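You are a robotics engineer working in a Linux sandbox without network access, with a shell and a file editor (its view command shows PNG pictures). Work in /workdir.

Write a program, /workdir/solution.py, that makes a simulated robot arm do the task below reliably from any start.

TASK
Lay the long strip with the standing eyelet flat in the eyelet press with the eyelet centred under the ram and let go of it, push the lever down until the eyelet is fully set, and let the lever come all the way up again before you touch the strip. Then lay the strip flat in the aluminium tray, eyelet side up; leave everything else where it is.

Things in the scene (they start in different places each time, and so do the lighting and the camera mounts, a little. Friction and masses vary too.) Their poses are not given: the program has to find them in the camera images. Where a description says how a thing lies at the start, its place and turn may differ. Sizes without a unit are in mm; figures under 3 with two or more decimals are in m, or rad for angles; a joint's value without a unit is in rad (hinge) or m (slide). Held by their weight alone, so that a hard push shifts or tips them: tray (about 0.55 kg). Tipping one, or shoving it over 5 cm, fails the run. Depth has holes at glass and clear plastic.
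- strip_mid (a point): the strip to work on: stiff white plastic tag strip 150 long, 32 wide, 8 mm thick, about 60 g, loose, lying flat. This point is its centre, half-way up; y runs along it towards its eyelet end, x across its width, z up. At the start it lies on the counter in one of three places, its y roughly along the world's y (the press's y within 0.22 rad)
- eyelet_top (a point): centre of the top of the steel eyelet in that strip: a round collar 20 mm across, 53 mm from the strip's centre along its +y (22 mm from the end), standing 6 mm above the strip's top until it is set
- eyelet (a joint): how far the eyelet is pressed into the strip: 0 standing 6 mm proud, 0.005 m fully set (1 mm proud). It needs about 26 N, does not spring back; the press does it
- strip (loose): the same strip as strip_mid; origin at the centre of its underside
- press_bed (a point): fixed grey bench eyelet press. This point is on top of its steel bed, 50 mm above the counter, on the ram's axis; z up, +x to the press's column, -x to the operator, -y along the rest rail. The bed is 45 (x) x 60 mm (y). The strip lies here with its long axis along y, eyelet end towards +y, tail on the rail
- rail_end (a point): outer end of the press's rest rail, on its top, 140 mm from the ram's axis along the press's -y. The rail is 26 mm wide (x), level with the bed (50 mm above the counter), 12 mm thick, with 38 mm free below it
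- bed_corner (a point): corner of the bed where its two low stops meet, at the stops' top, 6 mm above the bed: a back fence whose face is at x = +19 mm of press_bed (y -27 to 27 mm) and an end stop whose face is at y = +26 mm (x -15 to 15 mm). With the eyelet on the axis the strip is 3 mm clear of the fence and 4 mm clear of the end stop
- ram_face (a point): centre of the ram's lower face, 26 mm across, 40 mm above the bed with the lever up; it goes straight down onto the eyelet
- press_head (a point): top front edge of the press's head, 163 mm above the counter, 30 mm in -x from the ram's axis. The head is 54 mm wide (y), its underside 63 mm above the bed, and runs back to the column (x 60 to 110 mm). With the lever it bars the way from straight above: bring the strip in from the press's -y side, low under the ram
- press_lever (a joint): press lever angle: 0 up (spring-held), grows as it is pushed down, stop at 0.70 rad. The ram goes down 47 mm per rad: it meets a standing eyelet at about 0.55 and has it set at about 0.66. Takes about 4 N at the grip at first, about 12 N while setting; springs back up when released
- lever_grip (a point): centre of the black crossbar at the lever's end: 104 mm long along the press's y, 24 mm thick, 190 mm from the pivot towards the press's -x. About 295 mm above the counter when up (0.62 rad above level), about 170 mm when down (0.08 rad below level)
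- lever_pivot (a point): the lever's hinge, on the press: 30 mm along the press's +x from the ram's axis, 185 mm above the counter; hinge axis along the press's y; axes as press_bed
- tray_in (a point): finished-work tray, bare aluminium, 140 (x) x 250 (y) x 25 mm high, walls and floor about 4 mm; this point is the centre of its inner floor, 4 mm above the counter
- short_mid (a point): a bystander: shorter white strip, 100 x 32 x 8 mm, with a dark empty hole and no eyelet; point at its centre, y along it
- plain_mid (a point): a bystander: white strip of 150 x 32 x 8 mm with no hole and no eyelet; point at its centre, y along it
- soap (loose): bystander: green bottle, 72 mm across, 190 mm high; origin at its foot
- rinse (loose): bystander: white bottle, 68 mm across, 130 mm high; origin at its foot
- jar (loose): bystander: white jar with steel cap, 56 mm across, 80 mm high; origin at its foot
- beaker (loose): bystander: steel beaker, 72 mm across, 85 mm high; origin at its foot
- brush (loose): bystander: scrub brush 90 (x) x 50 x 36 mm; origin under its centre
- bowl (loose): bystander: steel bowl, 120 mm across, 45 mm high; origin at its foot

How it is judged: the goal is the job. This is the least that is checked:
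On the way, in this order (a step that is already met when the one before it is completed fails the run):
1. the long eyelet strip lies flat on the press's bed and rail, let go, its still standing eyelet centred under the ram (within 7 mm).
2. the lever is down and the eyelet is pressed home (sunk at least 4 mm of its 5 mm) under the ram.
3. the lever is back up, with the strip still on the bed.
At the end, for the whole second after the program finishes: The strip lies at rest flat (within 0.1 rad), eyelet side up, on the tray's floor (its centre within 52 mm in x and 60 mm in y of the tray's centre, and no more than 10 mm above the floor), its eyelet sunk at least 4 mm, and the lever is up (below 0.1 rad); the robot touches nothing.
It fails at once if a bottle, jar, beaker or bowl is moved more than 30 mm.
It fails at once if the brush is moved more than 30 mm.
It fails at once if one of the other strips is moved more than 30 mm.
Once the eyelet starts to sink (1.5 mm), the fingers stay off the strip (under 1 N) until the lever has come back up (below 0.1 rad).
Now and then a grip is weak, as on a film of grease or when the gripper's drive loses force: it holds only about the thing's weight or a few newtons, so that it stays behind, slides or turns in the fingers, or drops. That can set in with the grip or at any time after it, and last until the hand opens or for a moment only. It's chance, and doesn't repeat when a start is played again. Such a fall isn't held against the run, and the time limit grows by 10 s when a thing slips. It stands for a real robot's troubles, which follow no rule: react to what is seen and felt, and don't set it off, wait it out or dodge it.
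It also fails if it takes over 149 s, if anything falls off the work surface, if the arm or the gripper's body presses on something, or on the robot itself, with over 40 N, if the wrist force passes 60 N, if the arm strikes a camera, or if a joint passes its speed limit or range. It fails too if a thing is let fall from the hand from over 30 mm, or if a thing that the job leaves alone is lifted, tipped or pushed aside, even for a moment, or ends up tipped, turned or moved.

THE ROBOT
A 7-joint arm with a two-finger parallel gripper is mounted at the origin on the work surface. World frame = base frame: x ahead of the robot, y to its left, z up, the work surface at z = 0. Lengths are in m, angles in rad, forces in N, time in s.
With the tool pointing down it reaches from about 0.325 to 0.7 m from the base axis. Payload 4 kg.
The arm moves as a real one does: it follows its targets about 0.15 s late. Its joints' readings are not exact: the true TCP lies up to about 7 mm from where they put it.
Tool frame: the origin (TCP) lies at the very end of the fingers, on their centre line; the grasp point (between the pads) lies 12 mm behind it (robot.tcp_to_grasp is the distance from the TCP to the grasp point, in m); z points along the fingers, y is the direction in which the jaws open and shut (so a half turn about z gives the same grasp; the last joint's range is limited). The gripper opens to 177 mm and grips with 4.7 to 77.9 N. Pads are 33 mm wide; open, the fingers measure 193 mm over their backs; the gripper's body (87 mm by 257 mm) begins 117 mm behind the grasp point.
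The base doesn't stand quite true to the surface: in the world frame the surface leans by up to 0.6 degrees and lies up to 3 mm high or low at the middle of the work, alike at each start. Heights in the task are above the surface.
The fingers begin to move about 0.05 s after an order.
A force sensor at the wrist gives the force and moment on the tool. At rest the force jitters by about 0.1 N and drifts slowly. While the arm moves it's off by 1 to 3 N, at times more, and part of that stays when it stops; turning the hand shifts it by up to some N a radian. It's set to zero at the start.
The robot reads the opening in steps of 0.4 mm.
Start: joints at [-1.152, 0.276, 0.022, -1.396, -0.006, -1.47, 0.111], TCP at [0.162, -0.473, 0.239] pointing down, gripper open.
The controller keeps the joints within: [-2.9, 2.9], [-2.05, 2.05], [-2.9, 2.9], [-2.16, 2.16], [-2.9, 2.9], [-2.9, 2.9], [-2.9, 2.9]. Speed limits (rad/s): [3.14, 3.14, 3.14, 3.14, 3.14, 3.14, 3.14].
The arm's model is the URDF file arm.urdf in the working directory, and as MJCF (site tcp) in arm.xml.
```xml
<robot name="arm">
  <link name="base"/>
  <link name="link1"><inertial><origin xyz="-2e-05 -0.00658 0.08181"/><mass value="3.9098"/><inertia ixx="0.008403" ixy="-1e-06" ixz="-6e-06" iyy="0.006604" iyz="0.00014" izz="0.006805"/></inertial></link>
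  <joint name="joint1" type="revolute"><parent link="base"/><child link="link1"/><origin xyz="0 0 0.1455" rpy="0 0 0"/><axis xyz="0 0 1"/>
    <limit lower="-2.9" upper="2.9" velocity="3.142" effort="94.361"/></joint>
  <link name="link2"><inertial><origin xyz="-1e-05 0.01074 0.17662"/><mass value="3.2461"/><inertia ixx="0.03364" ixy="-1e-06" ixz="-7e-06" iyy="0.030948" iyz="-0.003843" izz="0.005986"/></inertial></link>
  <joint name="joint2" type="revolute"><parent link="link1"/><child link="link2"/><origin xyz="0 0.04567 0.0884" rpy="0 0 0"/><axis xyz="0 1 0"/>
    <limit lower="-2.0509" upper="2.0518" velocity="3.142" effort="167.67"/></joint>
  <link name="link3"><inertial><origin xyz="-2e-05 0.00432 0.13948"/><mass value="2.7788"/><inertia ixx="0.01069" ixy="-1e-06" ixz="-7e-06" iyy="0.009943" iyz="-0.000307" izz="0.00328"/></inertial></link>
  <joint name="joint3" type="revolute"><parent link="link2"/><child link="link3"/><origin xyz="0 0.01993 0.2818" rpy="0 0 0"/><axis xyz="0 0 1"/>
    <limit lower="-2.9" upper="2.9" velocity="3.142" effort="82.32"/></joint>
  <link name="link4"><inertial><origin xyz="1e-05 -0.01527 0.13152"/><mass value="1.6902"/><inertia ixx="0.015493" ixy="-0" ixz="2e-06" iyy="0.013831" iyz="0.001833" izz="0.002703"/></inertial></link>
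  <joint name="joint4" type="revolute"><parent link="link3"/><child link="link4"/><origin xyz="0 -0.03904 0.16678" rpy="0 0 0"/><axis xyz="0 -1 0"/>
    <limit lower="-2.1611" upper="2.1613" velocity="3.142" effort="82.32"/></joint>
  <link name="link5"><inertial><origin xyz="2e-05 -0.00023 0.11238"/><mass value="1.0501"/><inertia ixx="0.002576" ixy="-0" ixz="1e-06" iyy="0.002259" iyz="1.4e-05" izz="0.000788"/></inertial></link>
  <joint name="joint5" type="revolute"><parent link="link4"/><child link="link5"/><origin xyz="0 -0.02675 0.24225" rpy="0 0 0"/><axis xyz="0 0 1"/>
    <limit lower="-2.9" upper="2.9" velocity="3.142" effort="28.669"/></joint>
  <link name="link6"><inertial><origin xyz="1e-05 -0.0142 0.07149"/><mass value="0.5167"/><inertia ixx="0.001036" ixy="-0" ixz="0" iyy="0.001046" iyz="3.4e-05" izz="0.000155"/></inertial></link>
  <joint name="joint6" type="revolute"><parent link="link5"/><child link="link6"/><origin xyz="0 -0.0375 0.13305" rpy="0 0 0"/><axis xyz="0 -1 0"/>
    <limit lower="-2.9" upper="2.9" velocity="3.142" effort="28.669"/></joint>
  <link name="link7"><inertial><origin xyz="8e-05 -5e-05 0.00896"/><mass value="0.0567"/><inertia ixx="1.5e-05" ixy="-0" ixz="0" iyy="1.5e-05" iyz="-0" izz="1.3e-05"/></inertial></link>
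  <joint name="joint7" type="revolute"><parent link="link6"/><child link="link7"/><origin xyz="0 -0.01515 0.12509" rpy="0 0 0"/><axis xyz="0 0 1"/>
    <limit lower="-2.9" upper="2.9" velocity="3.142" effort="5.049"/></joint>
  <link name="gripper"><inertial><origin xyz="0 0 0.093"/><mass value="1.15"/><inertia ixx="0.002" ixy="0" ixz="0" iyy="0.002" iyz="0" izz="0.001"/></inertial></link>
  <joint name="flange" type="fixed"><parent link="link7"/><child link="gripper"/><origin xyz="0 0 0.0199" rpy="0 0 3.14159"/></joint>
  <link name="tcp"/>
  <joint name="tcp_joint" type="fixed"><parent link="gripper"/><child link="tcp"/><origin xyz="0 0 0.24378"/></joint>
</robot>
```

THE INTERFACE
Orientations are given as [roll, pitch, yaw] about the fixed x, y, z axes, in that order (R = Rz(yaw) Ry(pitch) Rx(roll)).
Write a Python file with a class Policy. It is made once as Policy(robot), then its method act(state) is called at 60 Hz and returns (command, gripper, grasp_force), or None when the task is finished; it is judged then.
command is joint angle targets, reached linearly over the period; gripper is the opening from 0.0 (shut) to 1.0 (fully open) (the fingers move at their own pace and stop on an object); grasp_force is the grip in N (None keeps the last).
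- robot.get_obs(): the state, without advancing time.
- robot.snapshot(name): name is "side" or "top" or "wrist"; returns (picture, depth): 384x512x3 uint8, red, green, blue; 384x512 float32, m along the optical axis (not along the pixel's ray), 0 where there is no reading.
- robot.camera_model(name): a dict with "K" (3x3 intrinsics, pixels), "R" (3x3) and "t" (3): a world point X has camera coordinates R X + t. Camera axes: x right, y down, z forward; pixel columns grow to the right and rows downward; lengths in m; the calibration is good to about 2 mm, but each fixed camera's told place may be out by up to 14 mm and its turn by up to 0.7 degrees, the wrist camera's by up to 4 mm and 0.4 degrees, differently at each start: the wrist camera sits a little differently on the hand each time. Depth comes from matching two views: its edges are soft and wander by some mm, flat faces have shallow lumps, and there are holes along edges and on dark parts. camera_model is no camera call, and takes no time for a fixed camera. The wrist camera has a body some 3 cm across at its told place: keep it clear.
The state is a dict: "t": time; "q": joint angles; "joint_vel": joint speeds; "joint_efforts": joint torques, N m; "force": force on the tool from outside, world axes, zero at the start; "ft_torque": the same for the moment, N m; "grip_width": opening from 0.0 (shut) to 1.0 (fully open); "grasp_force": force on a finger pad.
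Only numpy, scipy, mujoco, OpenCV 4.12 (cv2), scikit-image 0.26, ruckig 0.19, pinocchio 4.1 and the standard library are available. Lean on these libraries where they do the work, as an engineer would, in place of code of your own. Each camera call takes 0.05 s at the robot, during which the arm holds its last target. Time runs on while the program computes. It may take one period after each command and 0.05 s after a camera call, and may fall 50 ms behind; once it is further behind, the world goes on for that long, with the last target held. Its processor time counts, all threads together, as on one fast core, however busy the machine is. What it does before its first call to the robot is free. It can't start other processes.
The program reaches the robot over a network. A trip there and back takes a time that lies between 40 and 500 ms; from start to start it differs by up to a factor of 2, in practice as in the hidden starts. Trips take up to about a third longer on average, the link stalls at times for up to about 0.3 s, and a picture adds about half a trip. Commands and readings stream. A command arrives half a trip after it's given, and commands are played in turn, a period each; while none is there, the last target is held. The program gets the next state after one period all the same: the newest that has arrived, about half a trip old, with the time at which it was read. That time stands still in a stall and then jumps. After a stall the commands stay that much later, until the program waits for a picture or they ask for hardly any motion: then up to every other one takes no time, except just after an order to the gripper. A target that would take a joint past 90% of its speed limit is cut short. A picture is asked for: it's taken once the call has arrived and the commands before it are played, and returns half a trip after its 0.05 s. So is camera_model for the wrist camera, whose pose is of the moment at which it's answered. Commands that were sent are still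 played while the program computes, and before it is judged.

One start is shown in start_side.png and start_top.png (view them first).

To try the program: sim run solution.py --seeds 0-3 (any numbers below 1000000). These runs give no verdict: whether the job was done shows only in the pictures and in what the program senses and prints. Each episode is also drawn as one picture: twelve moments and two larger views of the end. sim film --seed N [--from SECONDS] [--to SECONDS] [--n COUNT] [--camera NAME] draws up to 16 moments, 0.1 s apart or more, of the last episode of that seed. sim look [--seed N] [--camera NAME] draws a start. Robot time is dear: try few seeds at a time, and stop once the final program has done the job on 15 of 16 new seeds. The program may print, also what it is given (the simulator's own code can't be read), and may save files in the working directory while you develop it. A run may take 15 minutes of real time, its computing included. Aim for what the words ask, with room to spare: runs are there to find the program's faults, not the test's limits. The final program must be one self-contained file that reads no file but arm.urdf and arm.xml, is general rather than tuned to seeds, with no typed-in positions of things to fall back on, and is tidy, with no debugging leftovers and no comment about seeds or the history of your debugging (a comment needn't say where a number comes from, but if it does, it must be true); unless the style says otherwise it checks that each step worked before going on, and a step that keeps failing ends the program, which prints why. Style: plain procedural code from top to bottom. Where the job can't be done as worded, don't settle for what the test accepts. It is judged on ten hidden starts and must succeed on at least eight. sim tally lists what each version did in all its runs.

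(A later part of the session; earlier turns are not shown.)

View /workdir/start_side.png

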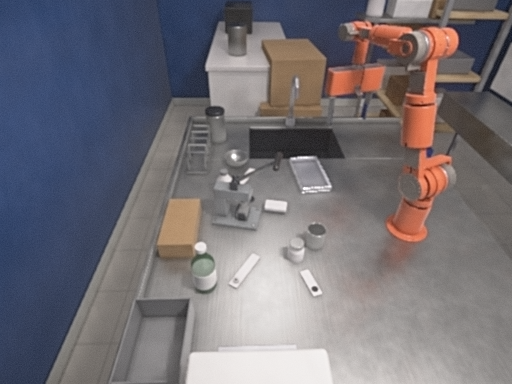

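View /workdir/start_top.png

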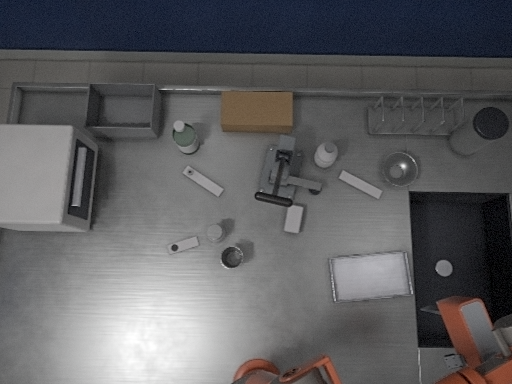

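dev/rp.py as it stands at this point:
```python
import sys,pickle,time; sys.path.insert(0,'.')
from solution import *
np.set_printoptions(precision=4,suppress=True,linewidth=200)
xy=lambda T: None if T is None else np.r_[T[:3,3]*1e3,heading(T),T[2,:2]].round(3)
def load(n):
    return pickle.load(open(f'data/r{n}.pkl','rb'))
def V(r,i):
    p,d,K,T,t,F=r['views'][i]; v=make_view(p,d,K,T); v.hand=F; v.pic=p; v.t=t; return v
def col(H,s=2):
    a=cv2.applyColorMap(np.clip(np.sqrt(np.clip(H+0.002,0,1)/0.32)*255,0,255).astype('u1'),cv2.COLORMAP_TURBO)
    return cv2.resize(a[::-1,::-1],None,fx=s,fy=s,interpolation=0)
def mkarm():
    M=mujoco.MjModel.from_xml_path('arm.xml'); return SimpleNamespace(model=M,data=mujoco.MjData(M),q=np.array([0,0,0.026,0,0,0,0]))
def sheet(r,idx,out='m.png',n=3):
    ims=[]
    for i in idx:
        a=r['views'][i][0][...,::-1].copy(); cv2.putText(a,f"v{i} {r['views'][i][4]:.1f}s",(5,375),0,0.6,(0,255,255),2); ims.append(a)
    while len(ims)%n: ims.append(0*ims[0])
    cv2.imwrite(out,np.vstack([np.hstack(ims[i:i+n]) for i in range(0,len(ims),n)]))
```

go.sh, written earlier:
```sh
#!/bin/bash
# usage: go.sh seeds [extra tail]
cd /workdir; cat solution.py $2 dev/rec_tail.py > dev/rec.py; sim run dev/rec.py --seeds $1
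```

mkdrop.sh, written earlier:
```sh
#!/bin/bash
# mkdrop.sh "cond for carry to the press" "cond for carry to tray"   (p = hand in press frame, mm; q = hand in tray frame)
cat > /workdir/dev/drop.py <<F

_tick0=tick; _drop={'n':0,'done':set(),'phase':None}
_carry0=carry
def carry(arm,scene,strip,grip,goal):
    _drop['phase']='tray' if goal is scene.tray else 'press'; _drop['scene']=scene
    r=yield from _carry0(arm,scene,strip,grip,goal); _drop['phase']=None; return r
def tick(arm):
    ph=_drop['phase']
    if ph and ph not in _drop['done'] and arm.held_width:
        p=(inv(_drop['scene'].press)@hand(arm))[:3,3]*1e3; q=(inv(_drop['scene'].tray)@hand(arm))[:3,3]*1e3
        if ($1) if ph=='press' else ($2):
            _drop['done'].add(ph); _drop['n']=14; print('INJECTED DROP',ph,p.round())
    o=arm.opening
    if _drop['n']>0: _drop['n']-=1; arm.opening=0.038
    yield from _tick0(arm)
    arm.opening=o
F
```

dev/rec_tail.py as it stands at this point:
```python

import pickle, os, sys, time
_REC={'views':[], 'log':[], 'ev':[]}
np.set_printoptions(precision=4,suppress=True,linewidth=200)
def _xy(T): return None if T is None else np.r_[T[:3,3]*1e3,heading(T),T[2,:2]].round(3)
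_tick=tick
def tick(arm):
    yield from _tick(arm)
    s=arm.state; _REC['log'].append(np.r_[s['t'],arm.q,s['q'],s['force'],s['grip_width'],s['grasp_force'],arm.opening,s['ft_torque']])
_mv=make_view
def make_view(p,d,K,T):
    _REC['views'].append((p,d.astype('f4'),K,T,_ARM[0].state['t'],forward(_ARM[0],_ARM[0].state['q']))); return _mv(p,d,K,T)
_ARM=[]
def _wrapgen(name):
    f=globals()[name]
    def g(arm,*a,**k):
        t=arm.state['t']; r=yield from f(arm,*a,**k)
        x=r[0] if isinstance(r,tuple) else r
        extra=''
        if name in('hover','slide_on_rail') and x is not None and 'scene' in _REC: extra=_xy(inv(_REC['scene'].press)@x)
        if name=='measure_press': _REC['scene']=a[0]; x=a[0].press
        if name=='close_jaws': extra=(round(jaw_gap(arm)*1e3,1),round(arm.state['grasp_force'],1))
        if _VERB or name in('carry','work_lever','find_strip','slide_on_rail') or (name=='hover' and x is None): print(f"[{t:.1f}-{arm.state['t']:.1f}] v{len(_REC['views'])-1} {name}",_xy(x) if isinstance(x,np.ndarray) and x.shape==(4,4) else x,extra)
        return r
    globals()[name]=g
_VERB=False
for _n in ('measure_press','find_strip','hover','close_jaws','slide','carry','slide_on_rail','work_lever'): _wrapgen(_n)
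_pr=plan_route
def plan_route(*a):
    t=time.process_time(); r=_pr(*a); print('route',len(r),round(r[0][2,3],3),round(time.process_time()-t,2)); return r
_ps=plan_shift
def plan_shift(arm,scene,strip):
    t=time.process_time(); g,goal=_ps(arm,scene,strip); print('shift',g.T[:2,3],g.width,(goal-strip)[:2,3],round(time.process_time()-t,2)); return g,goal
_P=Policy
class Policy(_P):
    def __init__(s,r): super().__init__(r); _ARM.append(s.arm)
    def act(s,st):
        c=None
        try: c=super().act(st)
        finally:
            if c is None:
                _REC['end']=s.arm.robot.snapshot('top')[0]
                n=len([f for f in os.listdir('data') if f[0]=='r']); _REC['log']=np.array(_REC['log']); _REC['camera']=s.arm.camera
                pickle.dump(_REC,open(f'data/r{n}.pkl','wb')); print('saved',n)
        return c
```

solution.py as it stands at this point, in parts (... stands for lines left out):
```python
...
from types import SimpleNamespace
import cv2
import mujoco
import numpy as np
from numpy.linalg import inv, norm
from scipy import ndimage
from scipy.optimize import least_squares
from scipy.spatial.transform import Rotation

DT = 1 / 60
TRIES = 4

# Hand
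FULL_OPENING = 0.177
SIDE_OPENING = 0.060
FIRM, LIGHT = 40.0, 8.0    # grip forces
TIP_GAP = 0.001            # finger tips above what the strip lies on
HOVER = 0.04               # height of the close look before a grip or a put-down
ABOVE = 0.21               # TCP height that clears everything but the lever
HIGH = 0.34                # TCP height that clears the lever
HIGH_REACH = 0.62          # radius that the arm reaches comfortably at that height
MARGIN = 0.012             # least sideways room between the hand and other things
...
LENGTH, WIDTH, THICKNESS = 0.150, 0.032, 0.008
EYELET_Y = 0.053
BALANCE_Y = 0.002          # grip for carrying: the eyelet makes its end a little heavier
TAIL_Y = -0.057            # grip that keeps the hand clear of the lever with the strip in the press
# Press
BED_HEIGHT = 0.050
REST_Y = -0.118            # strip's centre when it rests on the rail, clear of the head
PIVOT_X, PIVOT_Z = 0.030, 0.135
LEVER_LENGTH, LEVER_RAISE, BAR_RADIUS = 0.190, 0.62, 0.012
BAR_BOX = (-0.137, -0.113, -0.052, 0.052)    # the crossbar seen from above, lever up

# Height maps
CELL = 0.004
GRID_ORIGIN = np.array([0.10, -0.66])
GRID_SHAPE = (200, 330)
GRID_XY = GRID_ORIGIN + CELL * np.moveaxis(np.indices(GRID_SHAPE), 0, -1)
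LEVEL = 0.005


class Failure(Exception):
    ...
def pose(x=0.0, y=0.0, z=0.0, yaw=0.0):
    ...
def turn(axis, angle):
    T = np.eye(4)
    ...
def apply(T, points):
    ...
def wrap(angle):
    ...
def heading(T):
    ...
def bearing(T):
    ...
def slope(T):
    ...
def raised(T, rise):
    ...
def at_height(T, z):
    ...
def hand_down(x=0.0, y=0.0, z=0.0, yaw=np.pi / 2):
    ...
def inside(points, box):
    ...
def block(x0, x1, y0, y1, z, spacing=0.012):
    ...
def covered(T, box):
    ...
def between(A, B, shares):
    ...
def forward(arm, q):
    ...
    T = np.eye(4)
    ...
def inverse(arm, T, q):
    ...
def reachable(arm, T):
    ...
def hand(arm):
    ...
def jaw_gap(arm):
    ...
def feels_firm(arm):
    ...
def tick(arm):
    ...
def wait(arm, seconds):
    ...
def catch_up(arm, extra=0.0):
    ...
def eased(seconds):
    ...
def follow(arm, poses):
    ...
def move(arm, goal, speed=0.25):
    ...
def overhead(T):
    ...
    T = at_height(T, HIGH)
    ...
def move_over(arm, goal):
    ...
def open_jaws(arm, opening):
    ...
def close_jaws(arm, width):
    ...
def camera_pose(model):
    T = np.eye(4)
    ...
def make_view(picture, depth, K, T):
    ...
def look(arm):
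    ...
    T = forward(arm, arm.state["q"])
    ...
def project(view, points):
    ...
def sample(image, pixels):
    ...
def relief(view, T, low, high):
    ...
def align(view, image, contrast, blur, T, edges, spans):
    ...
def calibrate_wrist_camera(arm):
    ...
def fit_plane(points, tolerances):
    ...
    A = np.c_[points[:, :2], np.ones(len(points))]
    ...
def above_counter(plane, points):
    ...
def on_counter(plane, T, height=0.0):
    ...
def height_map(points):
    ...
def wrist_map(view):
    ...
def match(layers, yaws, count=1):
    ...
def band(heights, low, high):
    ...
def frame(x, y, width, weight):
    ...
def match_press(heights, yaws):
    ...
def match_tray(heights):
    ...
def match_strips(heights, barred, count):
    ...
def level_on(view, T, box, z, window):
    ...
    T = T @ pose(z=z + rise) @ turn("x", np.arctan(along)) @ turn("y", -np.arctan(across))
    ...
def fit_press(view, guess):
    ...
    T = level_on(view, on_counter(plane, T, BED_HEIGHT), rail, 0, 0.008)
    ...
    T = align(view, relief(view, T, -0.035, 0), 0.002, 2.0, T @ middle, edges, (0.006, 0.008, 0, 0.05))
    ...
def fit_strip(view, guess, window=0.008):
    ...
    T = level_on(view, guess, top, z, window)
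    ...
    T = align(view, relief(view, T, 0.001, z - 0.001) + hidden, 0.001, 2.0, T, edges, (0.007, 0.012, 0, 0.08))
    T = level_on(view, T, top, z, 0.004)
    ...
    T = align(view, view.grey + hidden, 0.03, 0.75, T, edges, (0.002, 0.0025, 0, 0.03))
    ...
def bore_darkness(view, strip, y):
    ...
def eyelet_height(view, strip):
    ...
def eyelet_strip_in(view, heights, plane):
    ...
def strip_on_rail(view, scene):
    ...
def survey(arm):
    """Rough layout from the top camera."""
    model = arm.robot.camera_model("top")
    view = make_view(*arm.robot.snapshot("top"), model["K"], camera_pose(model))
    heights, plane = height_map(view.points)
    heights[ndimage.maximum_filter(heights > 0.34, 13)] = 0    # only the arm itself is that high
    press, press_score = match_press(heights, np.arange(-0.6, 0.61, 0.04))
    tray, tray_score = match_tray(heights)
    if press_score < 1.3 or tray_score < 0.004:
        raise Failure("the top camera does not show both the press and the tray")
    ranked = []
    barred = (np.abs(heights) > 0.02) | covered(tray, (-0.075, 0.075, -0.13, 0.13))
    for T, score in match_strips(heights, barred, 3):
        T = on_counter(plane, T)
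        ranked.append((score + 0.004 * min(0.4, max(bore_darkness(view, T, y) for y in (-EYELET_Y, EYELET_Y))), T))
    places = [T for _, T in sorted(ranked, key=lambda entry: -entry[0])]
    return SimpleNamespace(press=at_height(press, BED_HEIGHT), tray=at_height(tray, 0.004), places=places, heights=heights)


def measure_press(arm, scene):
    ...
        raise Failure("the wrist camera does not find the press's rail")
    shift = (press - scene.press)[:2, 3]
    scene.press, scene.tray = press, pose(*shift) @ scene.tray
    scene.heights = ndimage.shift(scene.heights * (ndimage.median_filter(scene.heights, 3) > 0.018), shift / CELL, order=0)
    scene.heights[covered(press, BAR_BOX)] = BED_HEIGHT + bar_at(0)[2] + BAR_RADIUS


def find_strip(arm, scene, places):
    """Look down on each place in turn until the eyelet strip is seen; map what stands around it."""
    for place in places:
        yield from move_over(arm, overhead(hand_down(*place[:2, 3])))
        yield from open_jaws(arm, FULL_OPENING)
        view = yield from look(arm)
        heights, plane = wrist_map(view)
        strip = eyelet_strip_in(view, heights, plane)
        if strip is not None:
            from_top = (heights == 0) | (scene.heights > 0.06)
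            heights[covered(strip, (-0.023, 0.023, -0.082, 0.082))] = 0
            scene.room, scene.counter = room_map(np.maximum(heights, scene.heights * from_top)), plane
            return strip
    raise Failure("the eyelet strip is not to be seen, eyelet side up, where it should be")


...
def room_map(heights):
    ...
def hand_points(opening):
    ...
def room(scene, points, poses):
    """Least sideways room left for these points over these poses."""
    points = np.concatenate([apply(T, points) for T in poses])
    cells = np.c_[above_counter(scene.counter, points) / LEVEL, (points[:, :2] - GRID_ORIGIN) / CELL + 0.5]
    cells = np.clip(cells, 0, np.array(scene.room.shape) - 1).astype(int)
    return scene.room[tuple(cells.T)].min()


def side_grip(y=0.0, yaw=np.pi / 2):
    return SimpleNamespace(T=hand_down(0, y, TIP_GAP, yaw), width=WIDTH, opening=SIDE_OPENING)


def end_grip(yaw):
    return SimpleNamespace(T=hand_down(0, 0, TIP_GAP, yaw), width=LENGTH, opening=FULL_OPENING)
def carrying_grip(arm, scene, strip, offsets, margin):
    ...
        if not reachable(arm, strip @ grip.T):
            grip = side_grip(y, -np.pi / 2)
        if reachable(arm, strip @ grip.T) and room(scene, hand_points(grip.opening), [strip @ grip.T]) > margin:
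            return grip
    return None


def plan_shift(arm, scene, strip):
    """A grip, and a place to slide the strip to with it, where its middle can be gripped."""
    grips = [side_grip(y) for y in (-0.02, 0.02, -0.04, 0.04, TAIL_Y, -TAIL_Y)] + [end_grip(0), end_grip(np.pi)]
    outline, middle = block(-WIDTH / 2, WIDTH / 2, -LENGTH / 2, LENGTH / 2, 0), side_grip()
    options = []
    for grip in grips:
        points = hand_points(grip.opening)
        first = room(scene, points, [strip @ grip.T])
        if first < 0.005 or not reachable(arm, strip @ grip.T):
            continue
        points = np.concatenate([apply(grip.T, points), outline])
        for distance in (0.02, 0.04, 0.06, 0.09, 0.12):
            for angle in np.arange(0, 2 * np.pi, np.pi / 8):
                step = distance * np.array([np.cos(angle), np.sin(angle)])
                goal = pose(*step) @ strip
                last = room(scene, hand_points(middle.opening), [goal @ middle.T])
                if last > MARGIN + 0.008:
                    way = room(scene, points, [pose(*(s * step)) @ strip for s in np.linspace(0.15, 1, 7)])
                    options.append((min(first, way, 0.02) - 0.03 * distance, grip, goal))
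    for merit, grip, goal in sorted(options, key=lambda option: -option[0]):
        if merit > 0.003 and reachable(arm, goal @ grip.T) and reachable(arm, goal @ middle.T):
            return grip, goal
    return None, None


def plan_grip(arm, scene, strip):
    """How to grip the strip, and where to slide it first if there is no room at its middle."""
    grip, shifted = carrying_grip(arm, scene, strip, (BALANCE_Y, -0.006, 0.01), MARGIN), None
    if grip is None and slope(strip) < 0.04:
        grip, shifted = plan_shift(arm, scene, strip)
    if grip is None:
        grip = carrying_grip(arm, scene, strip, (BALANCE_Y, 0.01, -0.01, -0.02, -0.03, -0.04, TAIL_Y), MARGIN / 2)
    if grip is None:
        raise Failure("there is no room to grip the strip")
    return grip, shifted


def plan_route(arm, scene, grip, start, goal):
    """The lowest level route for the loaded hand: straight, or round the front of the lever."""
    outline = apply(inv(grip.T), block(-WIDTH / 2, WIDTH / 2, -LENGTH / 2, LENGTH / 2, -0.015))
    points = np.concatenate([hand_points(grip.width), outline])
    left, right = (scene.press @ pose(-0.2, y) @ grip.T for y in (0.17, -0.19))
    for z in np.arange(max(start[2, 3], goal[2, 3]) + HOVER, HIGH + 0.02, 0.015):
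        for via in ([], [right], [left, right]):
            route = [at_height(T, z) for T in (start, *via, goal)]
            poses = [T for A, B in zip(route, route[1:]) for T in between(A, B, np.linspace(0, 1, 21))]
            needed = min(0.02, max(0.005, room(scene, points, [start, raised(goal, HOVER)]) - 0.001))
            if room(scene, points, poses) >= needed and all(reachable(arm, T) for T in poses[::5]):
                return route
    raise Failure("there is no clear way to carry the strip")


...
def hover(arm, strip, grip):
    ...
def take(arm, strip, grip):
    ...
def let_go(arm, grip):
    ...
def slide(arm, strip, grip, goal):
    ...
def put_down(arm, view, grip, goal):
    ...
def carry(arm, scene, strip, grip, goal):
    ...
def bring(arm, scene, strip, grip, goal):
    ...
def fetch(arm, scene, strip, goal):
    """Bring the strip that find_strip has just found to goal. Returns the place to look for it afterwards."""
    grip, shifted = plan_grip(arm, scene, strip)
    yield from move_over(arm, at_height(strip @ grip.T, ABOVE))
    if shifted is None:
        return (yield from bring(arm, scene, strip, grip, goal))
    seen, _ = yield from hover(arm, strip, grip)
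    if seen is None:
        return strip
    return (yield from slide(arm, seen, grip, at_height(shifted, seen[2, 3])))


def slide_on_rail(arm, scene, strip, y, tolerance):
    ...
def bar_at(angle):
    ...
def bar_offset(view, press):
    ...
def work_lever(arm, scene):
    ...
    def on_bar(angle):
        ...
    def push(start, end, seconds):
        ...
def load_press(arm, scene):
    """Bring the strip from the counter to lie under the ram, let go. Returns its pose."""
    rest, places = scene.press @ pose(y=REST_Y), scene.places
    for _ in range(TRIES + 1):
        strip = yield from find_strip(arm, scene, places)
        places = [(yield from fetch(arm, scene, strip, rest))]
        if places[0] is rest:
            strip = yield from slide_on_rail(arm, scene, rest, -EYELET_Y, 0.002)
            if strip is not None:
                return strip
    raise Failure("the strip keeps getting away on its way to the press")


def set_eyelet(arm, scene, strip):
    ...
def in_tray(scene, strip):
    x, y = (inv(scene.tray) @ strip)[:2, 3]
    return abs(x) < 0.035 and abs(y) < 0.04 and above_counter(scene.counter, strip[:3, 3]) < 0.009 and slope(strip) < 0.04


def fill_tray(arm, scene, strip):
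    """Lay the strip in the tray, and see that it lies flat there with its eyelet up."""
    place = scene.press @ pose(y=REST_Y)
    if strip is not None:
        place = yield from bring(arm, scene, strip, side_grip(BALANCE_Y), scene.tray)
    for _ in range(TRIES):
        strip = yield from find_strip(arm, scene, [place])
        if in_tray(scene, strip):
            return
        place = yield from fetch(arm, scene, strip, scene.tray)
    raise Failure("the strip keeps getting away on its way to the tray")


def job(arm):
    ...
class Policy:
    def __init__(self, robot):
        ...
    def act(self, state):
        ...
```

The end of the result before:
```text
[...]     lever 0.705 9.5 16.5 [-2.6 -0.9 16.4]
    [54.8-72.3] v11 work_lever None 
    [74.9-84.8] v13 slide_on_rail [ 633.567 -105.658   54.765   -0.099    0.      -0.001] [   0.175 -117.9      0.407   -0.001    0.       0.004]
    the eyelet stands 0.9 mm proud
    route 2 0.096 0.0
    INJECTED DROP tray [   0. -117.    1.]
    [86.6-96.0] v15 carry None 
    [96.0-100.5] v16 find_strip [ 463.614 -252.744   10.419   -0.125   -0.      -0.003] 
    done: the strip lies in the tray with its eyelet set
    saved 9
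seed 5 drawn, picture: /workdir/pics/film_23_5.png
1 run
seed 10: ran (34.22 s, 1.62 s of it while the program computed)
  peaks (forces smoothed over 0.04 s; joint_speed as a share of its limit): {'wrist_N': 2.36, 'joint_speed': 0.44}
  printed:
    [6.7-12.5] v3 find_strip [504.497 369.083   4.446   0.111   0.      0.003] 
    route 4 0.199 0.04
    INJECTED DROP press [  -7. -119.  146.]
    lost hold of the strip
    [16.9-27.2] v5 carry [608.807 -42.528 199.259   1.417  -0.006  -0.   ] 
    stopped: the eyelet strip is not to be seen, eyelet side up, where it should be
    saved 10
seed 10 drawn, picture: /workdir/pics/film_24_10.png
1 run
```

```bash
cd /workdir; python - <<'E'
import sys; sys.path.insert(0,'dev')
from rp import *
r=load(10); n=len(r['views']); sheet(r,[n-2,n-1],n=2); a=cv2.imread('m.png'); cv2.imwrite('m.png',cv2.resize(a,None,fx=1.6,fy=1.6,interpolation=cv2.INTER_CUBIC))
E
sim film --seed 10 --from 25.2 --to 26.8 --n 12 --camera wrist
```

View /workdir/m.png

```text
picture: /workdir/pics/part_0_10.png
```

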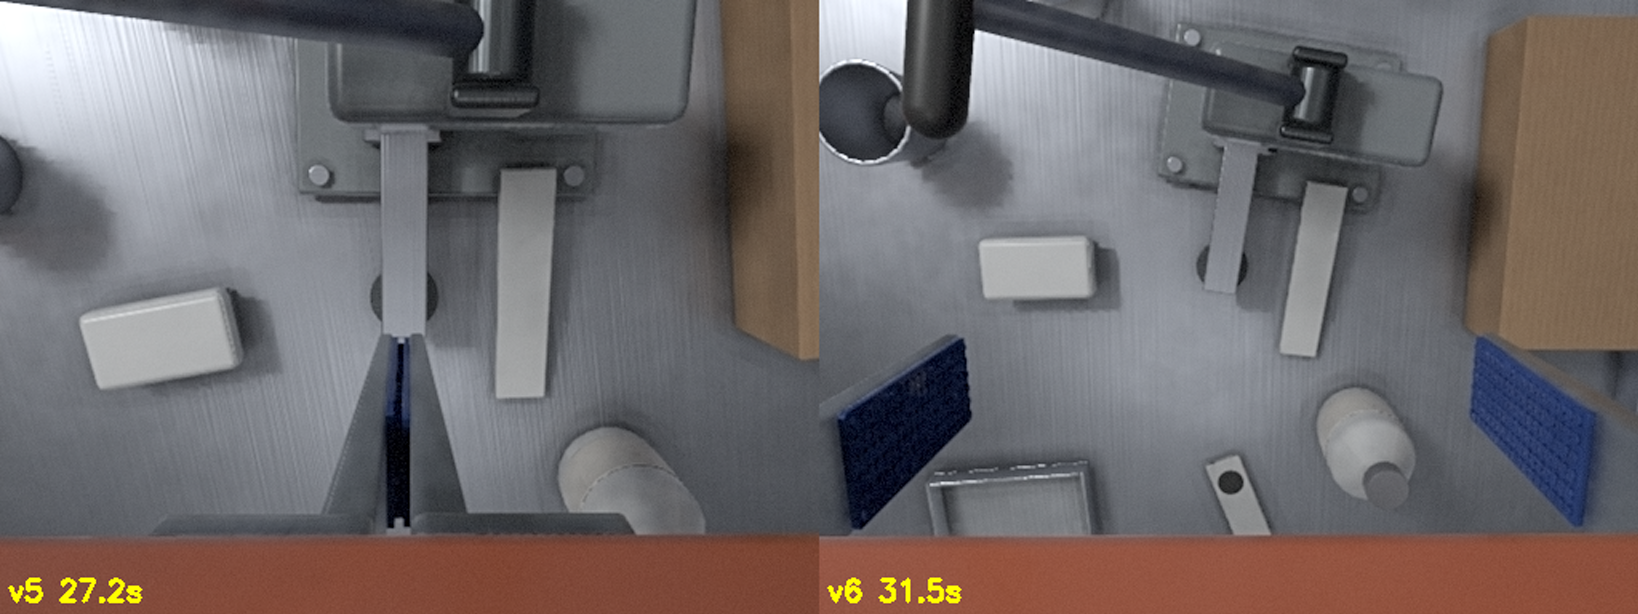

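```bash
cd /workdir; python - <<'E'
s=open('solution.py').read()
def rep(a,b):
    global s
    assert s.count(a)==1,(s.count(a),a)
    s=s.replace(a,b)
rep('''def find_strip(''','''def around(place):
    return [place] + [pose(-0.08, y) @ place for y in (0.12, -0.12)]


def find_strip(''')
rep('''        places = [(yield from fetch(arm, scene, strip, rest))]
        if places[0] is rest:
''','''        place = yield from fetch(arm, scene, strip, rest)
        places = around(place)
        if place is rest:
''')
rep("find_strip(arm, scene, [place])","find_strip(arm, scene, around(place))")
open('solution.py','w').write(s)
E
dev/mkdrop.sh "False" "q[2]>80 and q[1]<95"; dev/go.sh 10 dev/drop.py;  dev/mkdrop.sh "p[2]>140 and p[1]<-40" "q[2]>80 and q[0]<75"; dev/go.sh 8 dev/drop.py
```

```text
seed 10: ran (89.14 s, 1.72 s of it while the program computed)
  peaks (forces smoothed over 0.04 s; joint_speed as a share of its limit): {'wrist_N': 18.0, 'joint_speed': 0.57}
  printed:
    [6.7-12.5] v3 find_strip [504.481 369.053   4.421   0.111  -0.     -0.001] 
    route 4 0.199 0.04
    [17.0-30.7] v5 carry None 
    [30.7-41.0] v7 slide_on_rail [619.019  20.031  54.026  -0.153  -0.     -0.005] [  0.569 -52.64    1.155   0.      0.     -0.   ]
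    lever 0.705 9.2 18.6 [-2.  -1.1 18.1]
    [41.0-59.0] v9 work_lever None 
    [61.8-72.2] v11 slide_on_rail [608.448 -44.366  54.326  -0.159   0.     -0.002] [  -0.058 -117.897    1.119   -0.006    0.       0.003]
    the eyelet stands 1.0 mm proud
    route 2 0.095 0.0
    INJECTED DROP tray [ -95. -356.   41.]
    lost hold of the strip
    [74.3-81.8] v13 carry [ 445.213 -320.736   96.672    1.625   -0.001    0.   ] 
    [81.8-86.4] v14 find_strip [ 450.494 -287.358   21.818   -0.126   -0.       0.16 ] 
    stopped: there is no room to grip the strip
    saved 11
seed 10 drawn, picture: /workdir/pics/film_25_10.png
1 run
seed 8: ran (41.4 s, 2.53 s of it while the program computed)
  peaks (forces smoothed over 0.04 s; joint_speed as a share of its limit): {'wrist_N': 2.93, 'joint_speed': 0.5}
  printed:
    [7.0-12.6] v3 find_strip [473.779 210.042   3.758  -0.299  -0.     -0.001] 
    route 4 0.199 0.04
    INJECTED DROP press [-200.  -43.  146.]
    lost hold of the strip
    [17.0-26.0] v4 carry [395.639 -70.89  199.39    1.683  -0.004   0.   ] 
    stopped: the eyelet strip is not to be seen, eyelet side up, where it should be
    saved 12
seed 8 drawn, picture: /workdir/pics/film_26_8.png
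1 run
```

```bash
cd /workdir; python - <<'E'
import sys; sys.path.insert(0,'dev')
from rp import *
r=load(11); a=r['views'][14][0]; r2=load(12); b=r2['views'][5][0]
cv2.imwrite('m.png',np.vstack([cv2.resize(np.hstack([a,b])[...,::-1],None,fx=1.6,fy=1.6,interpolation=cv2.INTER_CUBIC)[:, :1584],np.hstack([col(wrist_map(V(r,14))[0],2.4),col(wrist_map(V(r2,5))[0],2.4)])]))
E
```

View /workdir/m.png

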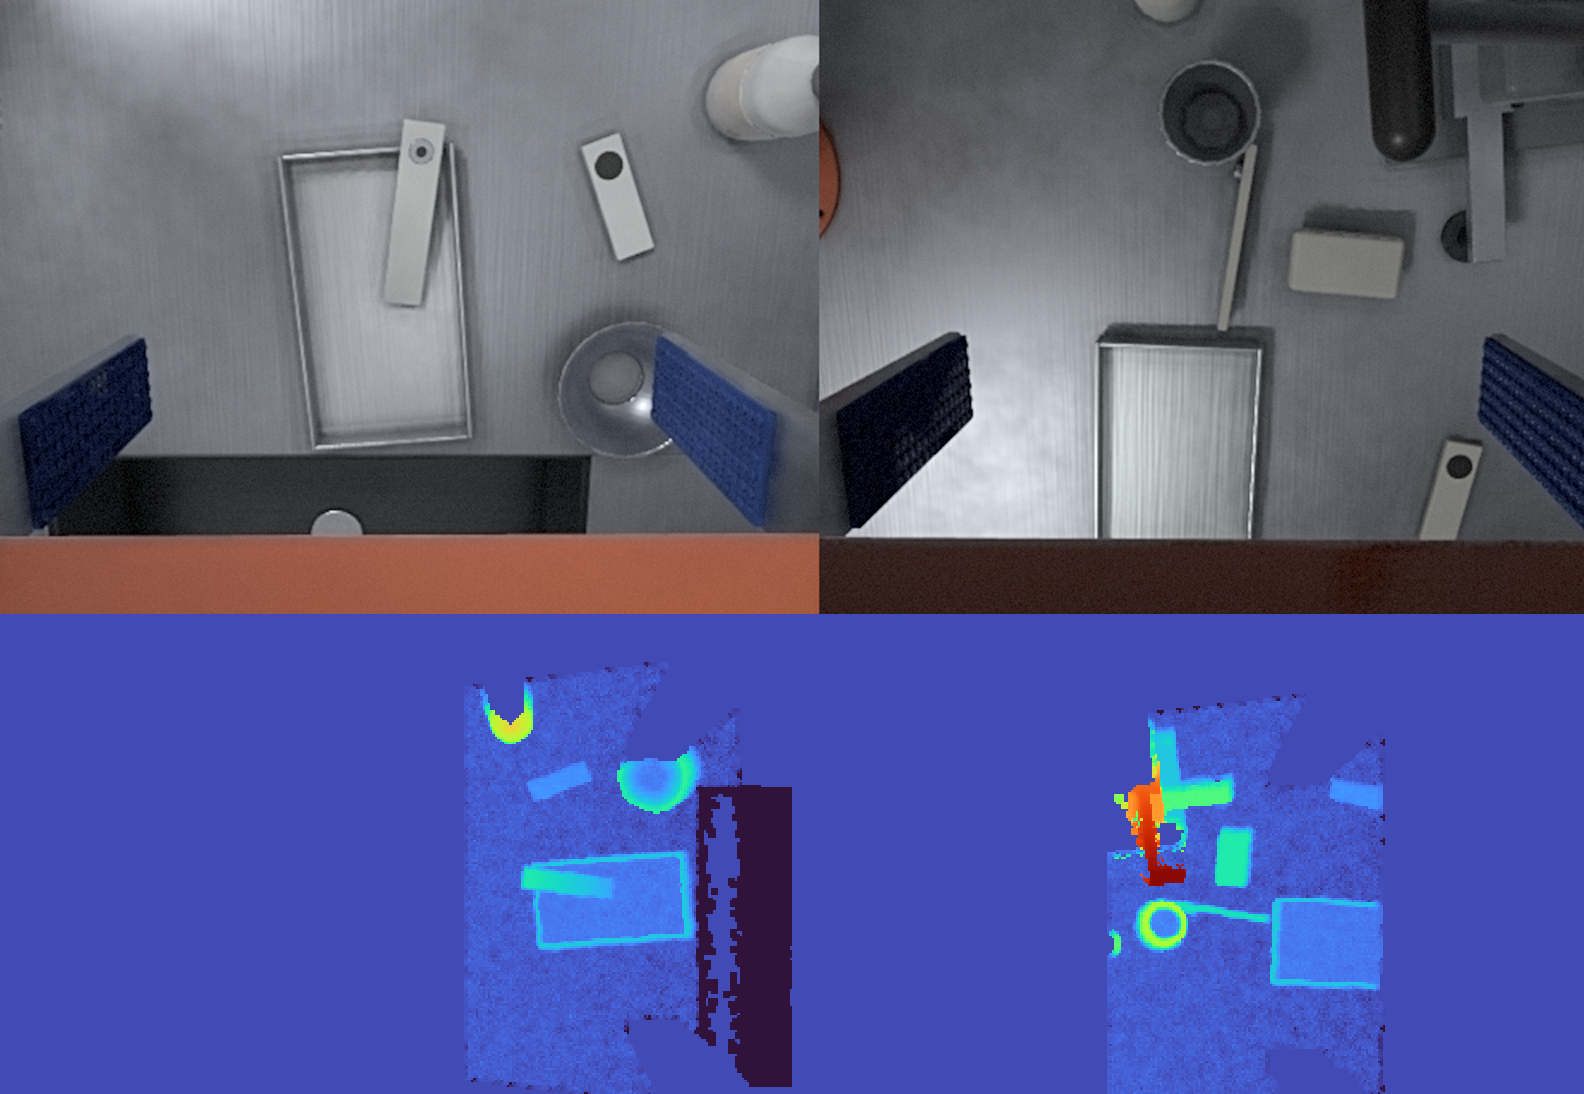

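```bash
cd /workdir; python - <<'E'
s=open('solution.py').read()
def rep(a,b):
    global s
    assert s.count(a)==1,(s.count(a),a)
    s=s.replace(a,b)
def cut(a,b,new):
    global s
    i=s.index(a); j=s.index(b,i); s=s[:i]+new+s[j:]
rep("SIDE_OPENING = 0.060\n","SIDE_OPENING, TIGHT_OPENING = 0.060, 0.044\n")
cut("def side_grip","def plan_shift",'''def side_grip(y=0.0, opening=SIDE_OPENING, yaw=np.pi / 2):
    """A grip across the strip, y from its middle. T is the hand's pose in the strip's frame."""
    return SimpleNamespace(T=hand_down(0, y, TIP_GAP, yaw), width=WIDTH, opening=opening)


def end_grips():
    """The two grips on the strip's ends."""
    return [SimpleNamespace(T=hand_down(0, 0, TIP_GAP, yaw), width=LENGTH, opening=FULL_OPENING) for yaw in (0, np.pi)]


def side_grips(arm, strip, offsets, opening):
    """Grips across the strip, with the camera over the eyelet's end if the last joint allows."""
    yaw = np.pi / 2 if reachable(arm, strip @ side_grip().T) else -np.pi / 2
    return [side_grip(y, opening, yaw) for y in offsets]


def clear_grips(arm, scene, strip, grips, margin):
    return [grip for grip in grips if room(scene, hand_points(grip.opening), [strip @ grip.T]) > margin
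            and reachable(arm, strip @ grip.T)]


''')
cut("    grips = [side_grip(y) for y in (-0.02","        points = np.concatenate([apply(grip.T",'''    grips = side_grips(arm, strip, (-0.02, 0.02, -0.04, 0.04, TAIL_Y, -TAIL_Y), SIDE_OPENING) + end_grips()
    outline, middle = block(-WIDTH / 2, WIDTH / 2, -LENGTH / 2, LENGTH / 2, 0), side_grips(arm, strip, [0], SIDE_OPENING)[0]
    middle_points = hand_points(middle.opening)
    options = []
    for grip in clear_grips(arm, scene, strip, grips, MARGIN / 2):
        points = hand_points(grip.opening)
        first = room(scene, points, [strip @ grip.T])
''')
rep('''                last = room(scene, hand_points(middle.opening), [goal @ middle.T])
                if last > MARGIN + 0.008:''','''                if room(scene, middle_points, [goal @ middle.T]) > MARGIN + 0.008:''')
rep('''            return grip, goal
    return None, None
''','''            return grip, goal
    return None
''')
cut("def plan_grip","def plan_route",'''def plan_grip(arm, scene, strip, goal):
    """How to grip the strip, and where to slide it first (else None) if there is no room at its middle."""
    balanced = clear_grips(arm, scene, strip, side_grips(arm, strip, (BALANCE_Y, -0.006, 0.01), SIDE_OPENING), MARGIN)
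    if balanced:
        return balanced[0], None
    shift = plan_shift(arm, scene, strip) if slope(strip) < 0.04 else None
    if shift is not None:
        return shift
    grips = side_grips(arm, strip, (BALANCE_Y, 0.01, -0.01, -0.02, -0.03, -0.04, TAIL_Y), TIGHT_OPENING)
    tight = clear_grips(arm, scene, strip, grips + (end_grips() if goal is scene.tray else []), MARGIN / 2)
    if not tight:
        raise Failure("there is no room to grip the strip")
    return tight[0], None


''')
rep("plan_grip(arm, scene, strip)\n    yield","plan_grip(arm, scene, strip, goal)\n    yield")
rep("abs(x) < 0.035 and abs(y) < 0.04 and","abs(x) < 0.05 and abs(y) < 0.05 and")
rep('''            from_top = (heights == 0) | (scene.heights > 0.06)
''','''            from_top = (heights == 0) | (scene.heights > 0.06)
            heights[band(heights, 0.012, TRAY_HEIGHT) & covered(scene.tray, (-0.09, 0.09, -0.145, 0.145))] = TRAY_HEIGHT
''')
rep("# Height maps\n","# Tray\nTRAY_FLOOR, TRAY_HEIGHT = 0.004, 0.025\n\n# Height maps\n")
rep("at_height(tray, 0.004)","at_height(tray, TRAY_FLOOR)")
open('solution.py','w').write(s)
s=open('dev/rec_tail.py').read()
rep("g,goal=_ps(arm,scene,strip); print('shift',g.T[:2,3],g.width,(goal-strip)[:2,3],round(time.process_time()-t,2)); return g,goal","r=_ps(arm,scene,strip); print('shift',r and (r[0].T[:2,3],r[0].width,(r[1]-strip)[:2,3]),round(time.process_time()-t,2)); return r")
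open('dev/rec_tail.py','w').write(s)
E
dev/mkdrop.sh "p[2]>140 and p[1]<-175 and p[0]>-150" "q[2]>80 and q[1]<95"; dev/go.sh 10 dev/drop.py
```

```text
seed 10: ran (88.98 s, 1.62 s of it while the program computed)
  peaks (forces smoothed over 0.04 s; joint_speed as a share of its limit): {'wrist_N': 17.93, 'joint_speed': 0.57}
  printed:
    [6.7-12.6] v3 find_strip [504.488 369.021   4.23    0.111   0.      0.003] 
    route 4 0.199 0.04
    [16.9-30.6] v5 carry None 
    [30.6-41.0] v7 slide_on_rail [618.998  19.98   54.071  -0.156   0.     -0.006] [  0.551 -52.511   1.125  -0.002   0.      0.001]
    lever 0.705 9.2 18.5 [-2.3 -1.1 18.1]
    [41.0-58.8] v9 work_lever None 
    [61.6-72.2] v11 slide_on_rail [608.388 -44.988  54.338  -0.162   0.     -0.002] [  -0.003 -118.337    0.97    -0.008    0.       0.005]
    the eyelet stands 0.9 mm proud
    route 2 0.095 0.0
    INJECTED DROP tray [ -94. -357.   40.]
    lost hold of the strip
    [74.2-81.7] v13 carry [ 443.644 -323.234   96.774    1.625   -0.001    0.   ] 
    [81.7-86.3] v14 find_strip [ 461.799 -283.803   21.884    0.033    0.001    0.17 ] 
    stopped: there is no room to grip the strip
    saved 13
seed 10 drawn, picture: /workdir/pics/film_27_10.png
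1 run
```

```bash
cd /workdir; cat > dev/t7.py <<'E'
import sys; sys.path.insert(0,'dev')
from rp import *
arm=mkarm(); ims=[]
for n in (11,13):
    r=load(n); sc=r['scene']; v=V(r,14); H,pl=wrist_map(v); T=eyelet_strip_in(v,H,pl); print(xy(inv(sc.tray)@T),pl)
    ft=(H==0)|(sc.heights>0.06); H[band(H,0.012,0.025)&covered(sc.tray,(-.09,.09,-.145,.145))]=0.025
    H[covered(T,(-0.023, 0.023, -0.082, 0.082))]=0; H=np.maximum(H,sc.heights*ft); sc.room=room_map(H); sc.counter=pl
    for g in side_grips(arm,T,(0.057,0.04,0.002,-0.02,-0.04,-0.057),0.044)+end_grips(): print(g.T[:2,3],g.width,[round(float(room(sc,hand_points(g.opening),[raised(T@g.T,d)])),3) for d in (0,.002,.004)])
    ims.append(np.hstack([cv2.resize(v.pic[40:300,140:400,::-1],(600,600)),cv2.resize(col(H,1)[70:150,200:280],(600,600),interpolation=0)]))
cv2.imwrite('m.png',np.vstack(ims))
E
python dev/t7.py
```

View /workdir/m.png

```text
[34.036 74.023 17.818 -0.206 -0.     0.16 ] [-0.01   -0.0057  0.0084]
[0.    0.057] 0.032 [0.0, 0.14, 0.14]
[0.   0.04] 0.032 [0.0, 0.0, 0.021]
[0.    0.002] 0.032 [0.0, 0.0, 0.0]
[ 0.   -0.02] 0.032 [0.004, 0.004, 0.004]
[ 0.   -0.04] 0.032 [0.008, 0.008, 0.008]
[ 0.    -0.057] 0.032 [0.004, 0.008, 0.008]
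[0. 0.] 0.15 [0.0, 0.0, 0.032]
[0. 0.] 0.15 [0.0, 0.0, 0.032]
[45.607 76.849 17.884 -0.047  0.001  0.17 ] [-0.0101 -0.0059  0.0084]
[0.    0.057] 0.032 [0.008, 0.14, 0.14]
[0.   0.04] 0.032 [0.004, 0.004, 0.156]
[0.    0.002] 0.032 [0.004, 0.004, 0.004]
[ 0.   -0.02] 0.032 [0.0, 0.0, 0.0]
[ 0.   -0.04] 0.032 [0.0, 0.0, 0.0]
[ 0.    -0.057] 0.032 [0.0, 0.0, 0.0]
[0. 0.] 0.15 [0.0, 0.0, 0.0]
[0. 0.] 0.15 [0.0, 0.0, 0.0]
```

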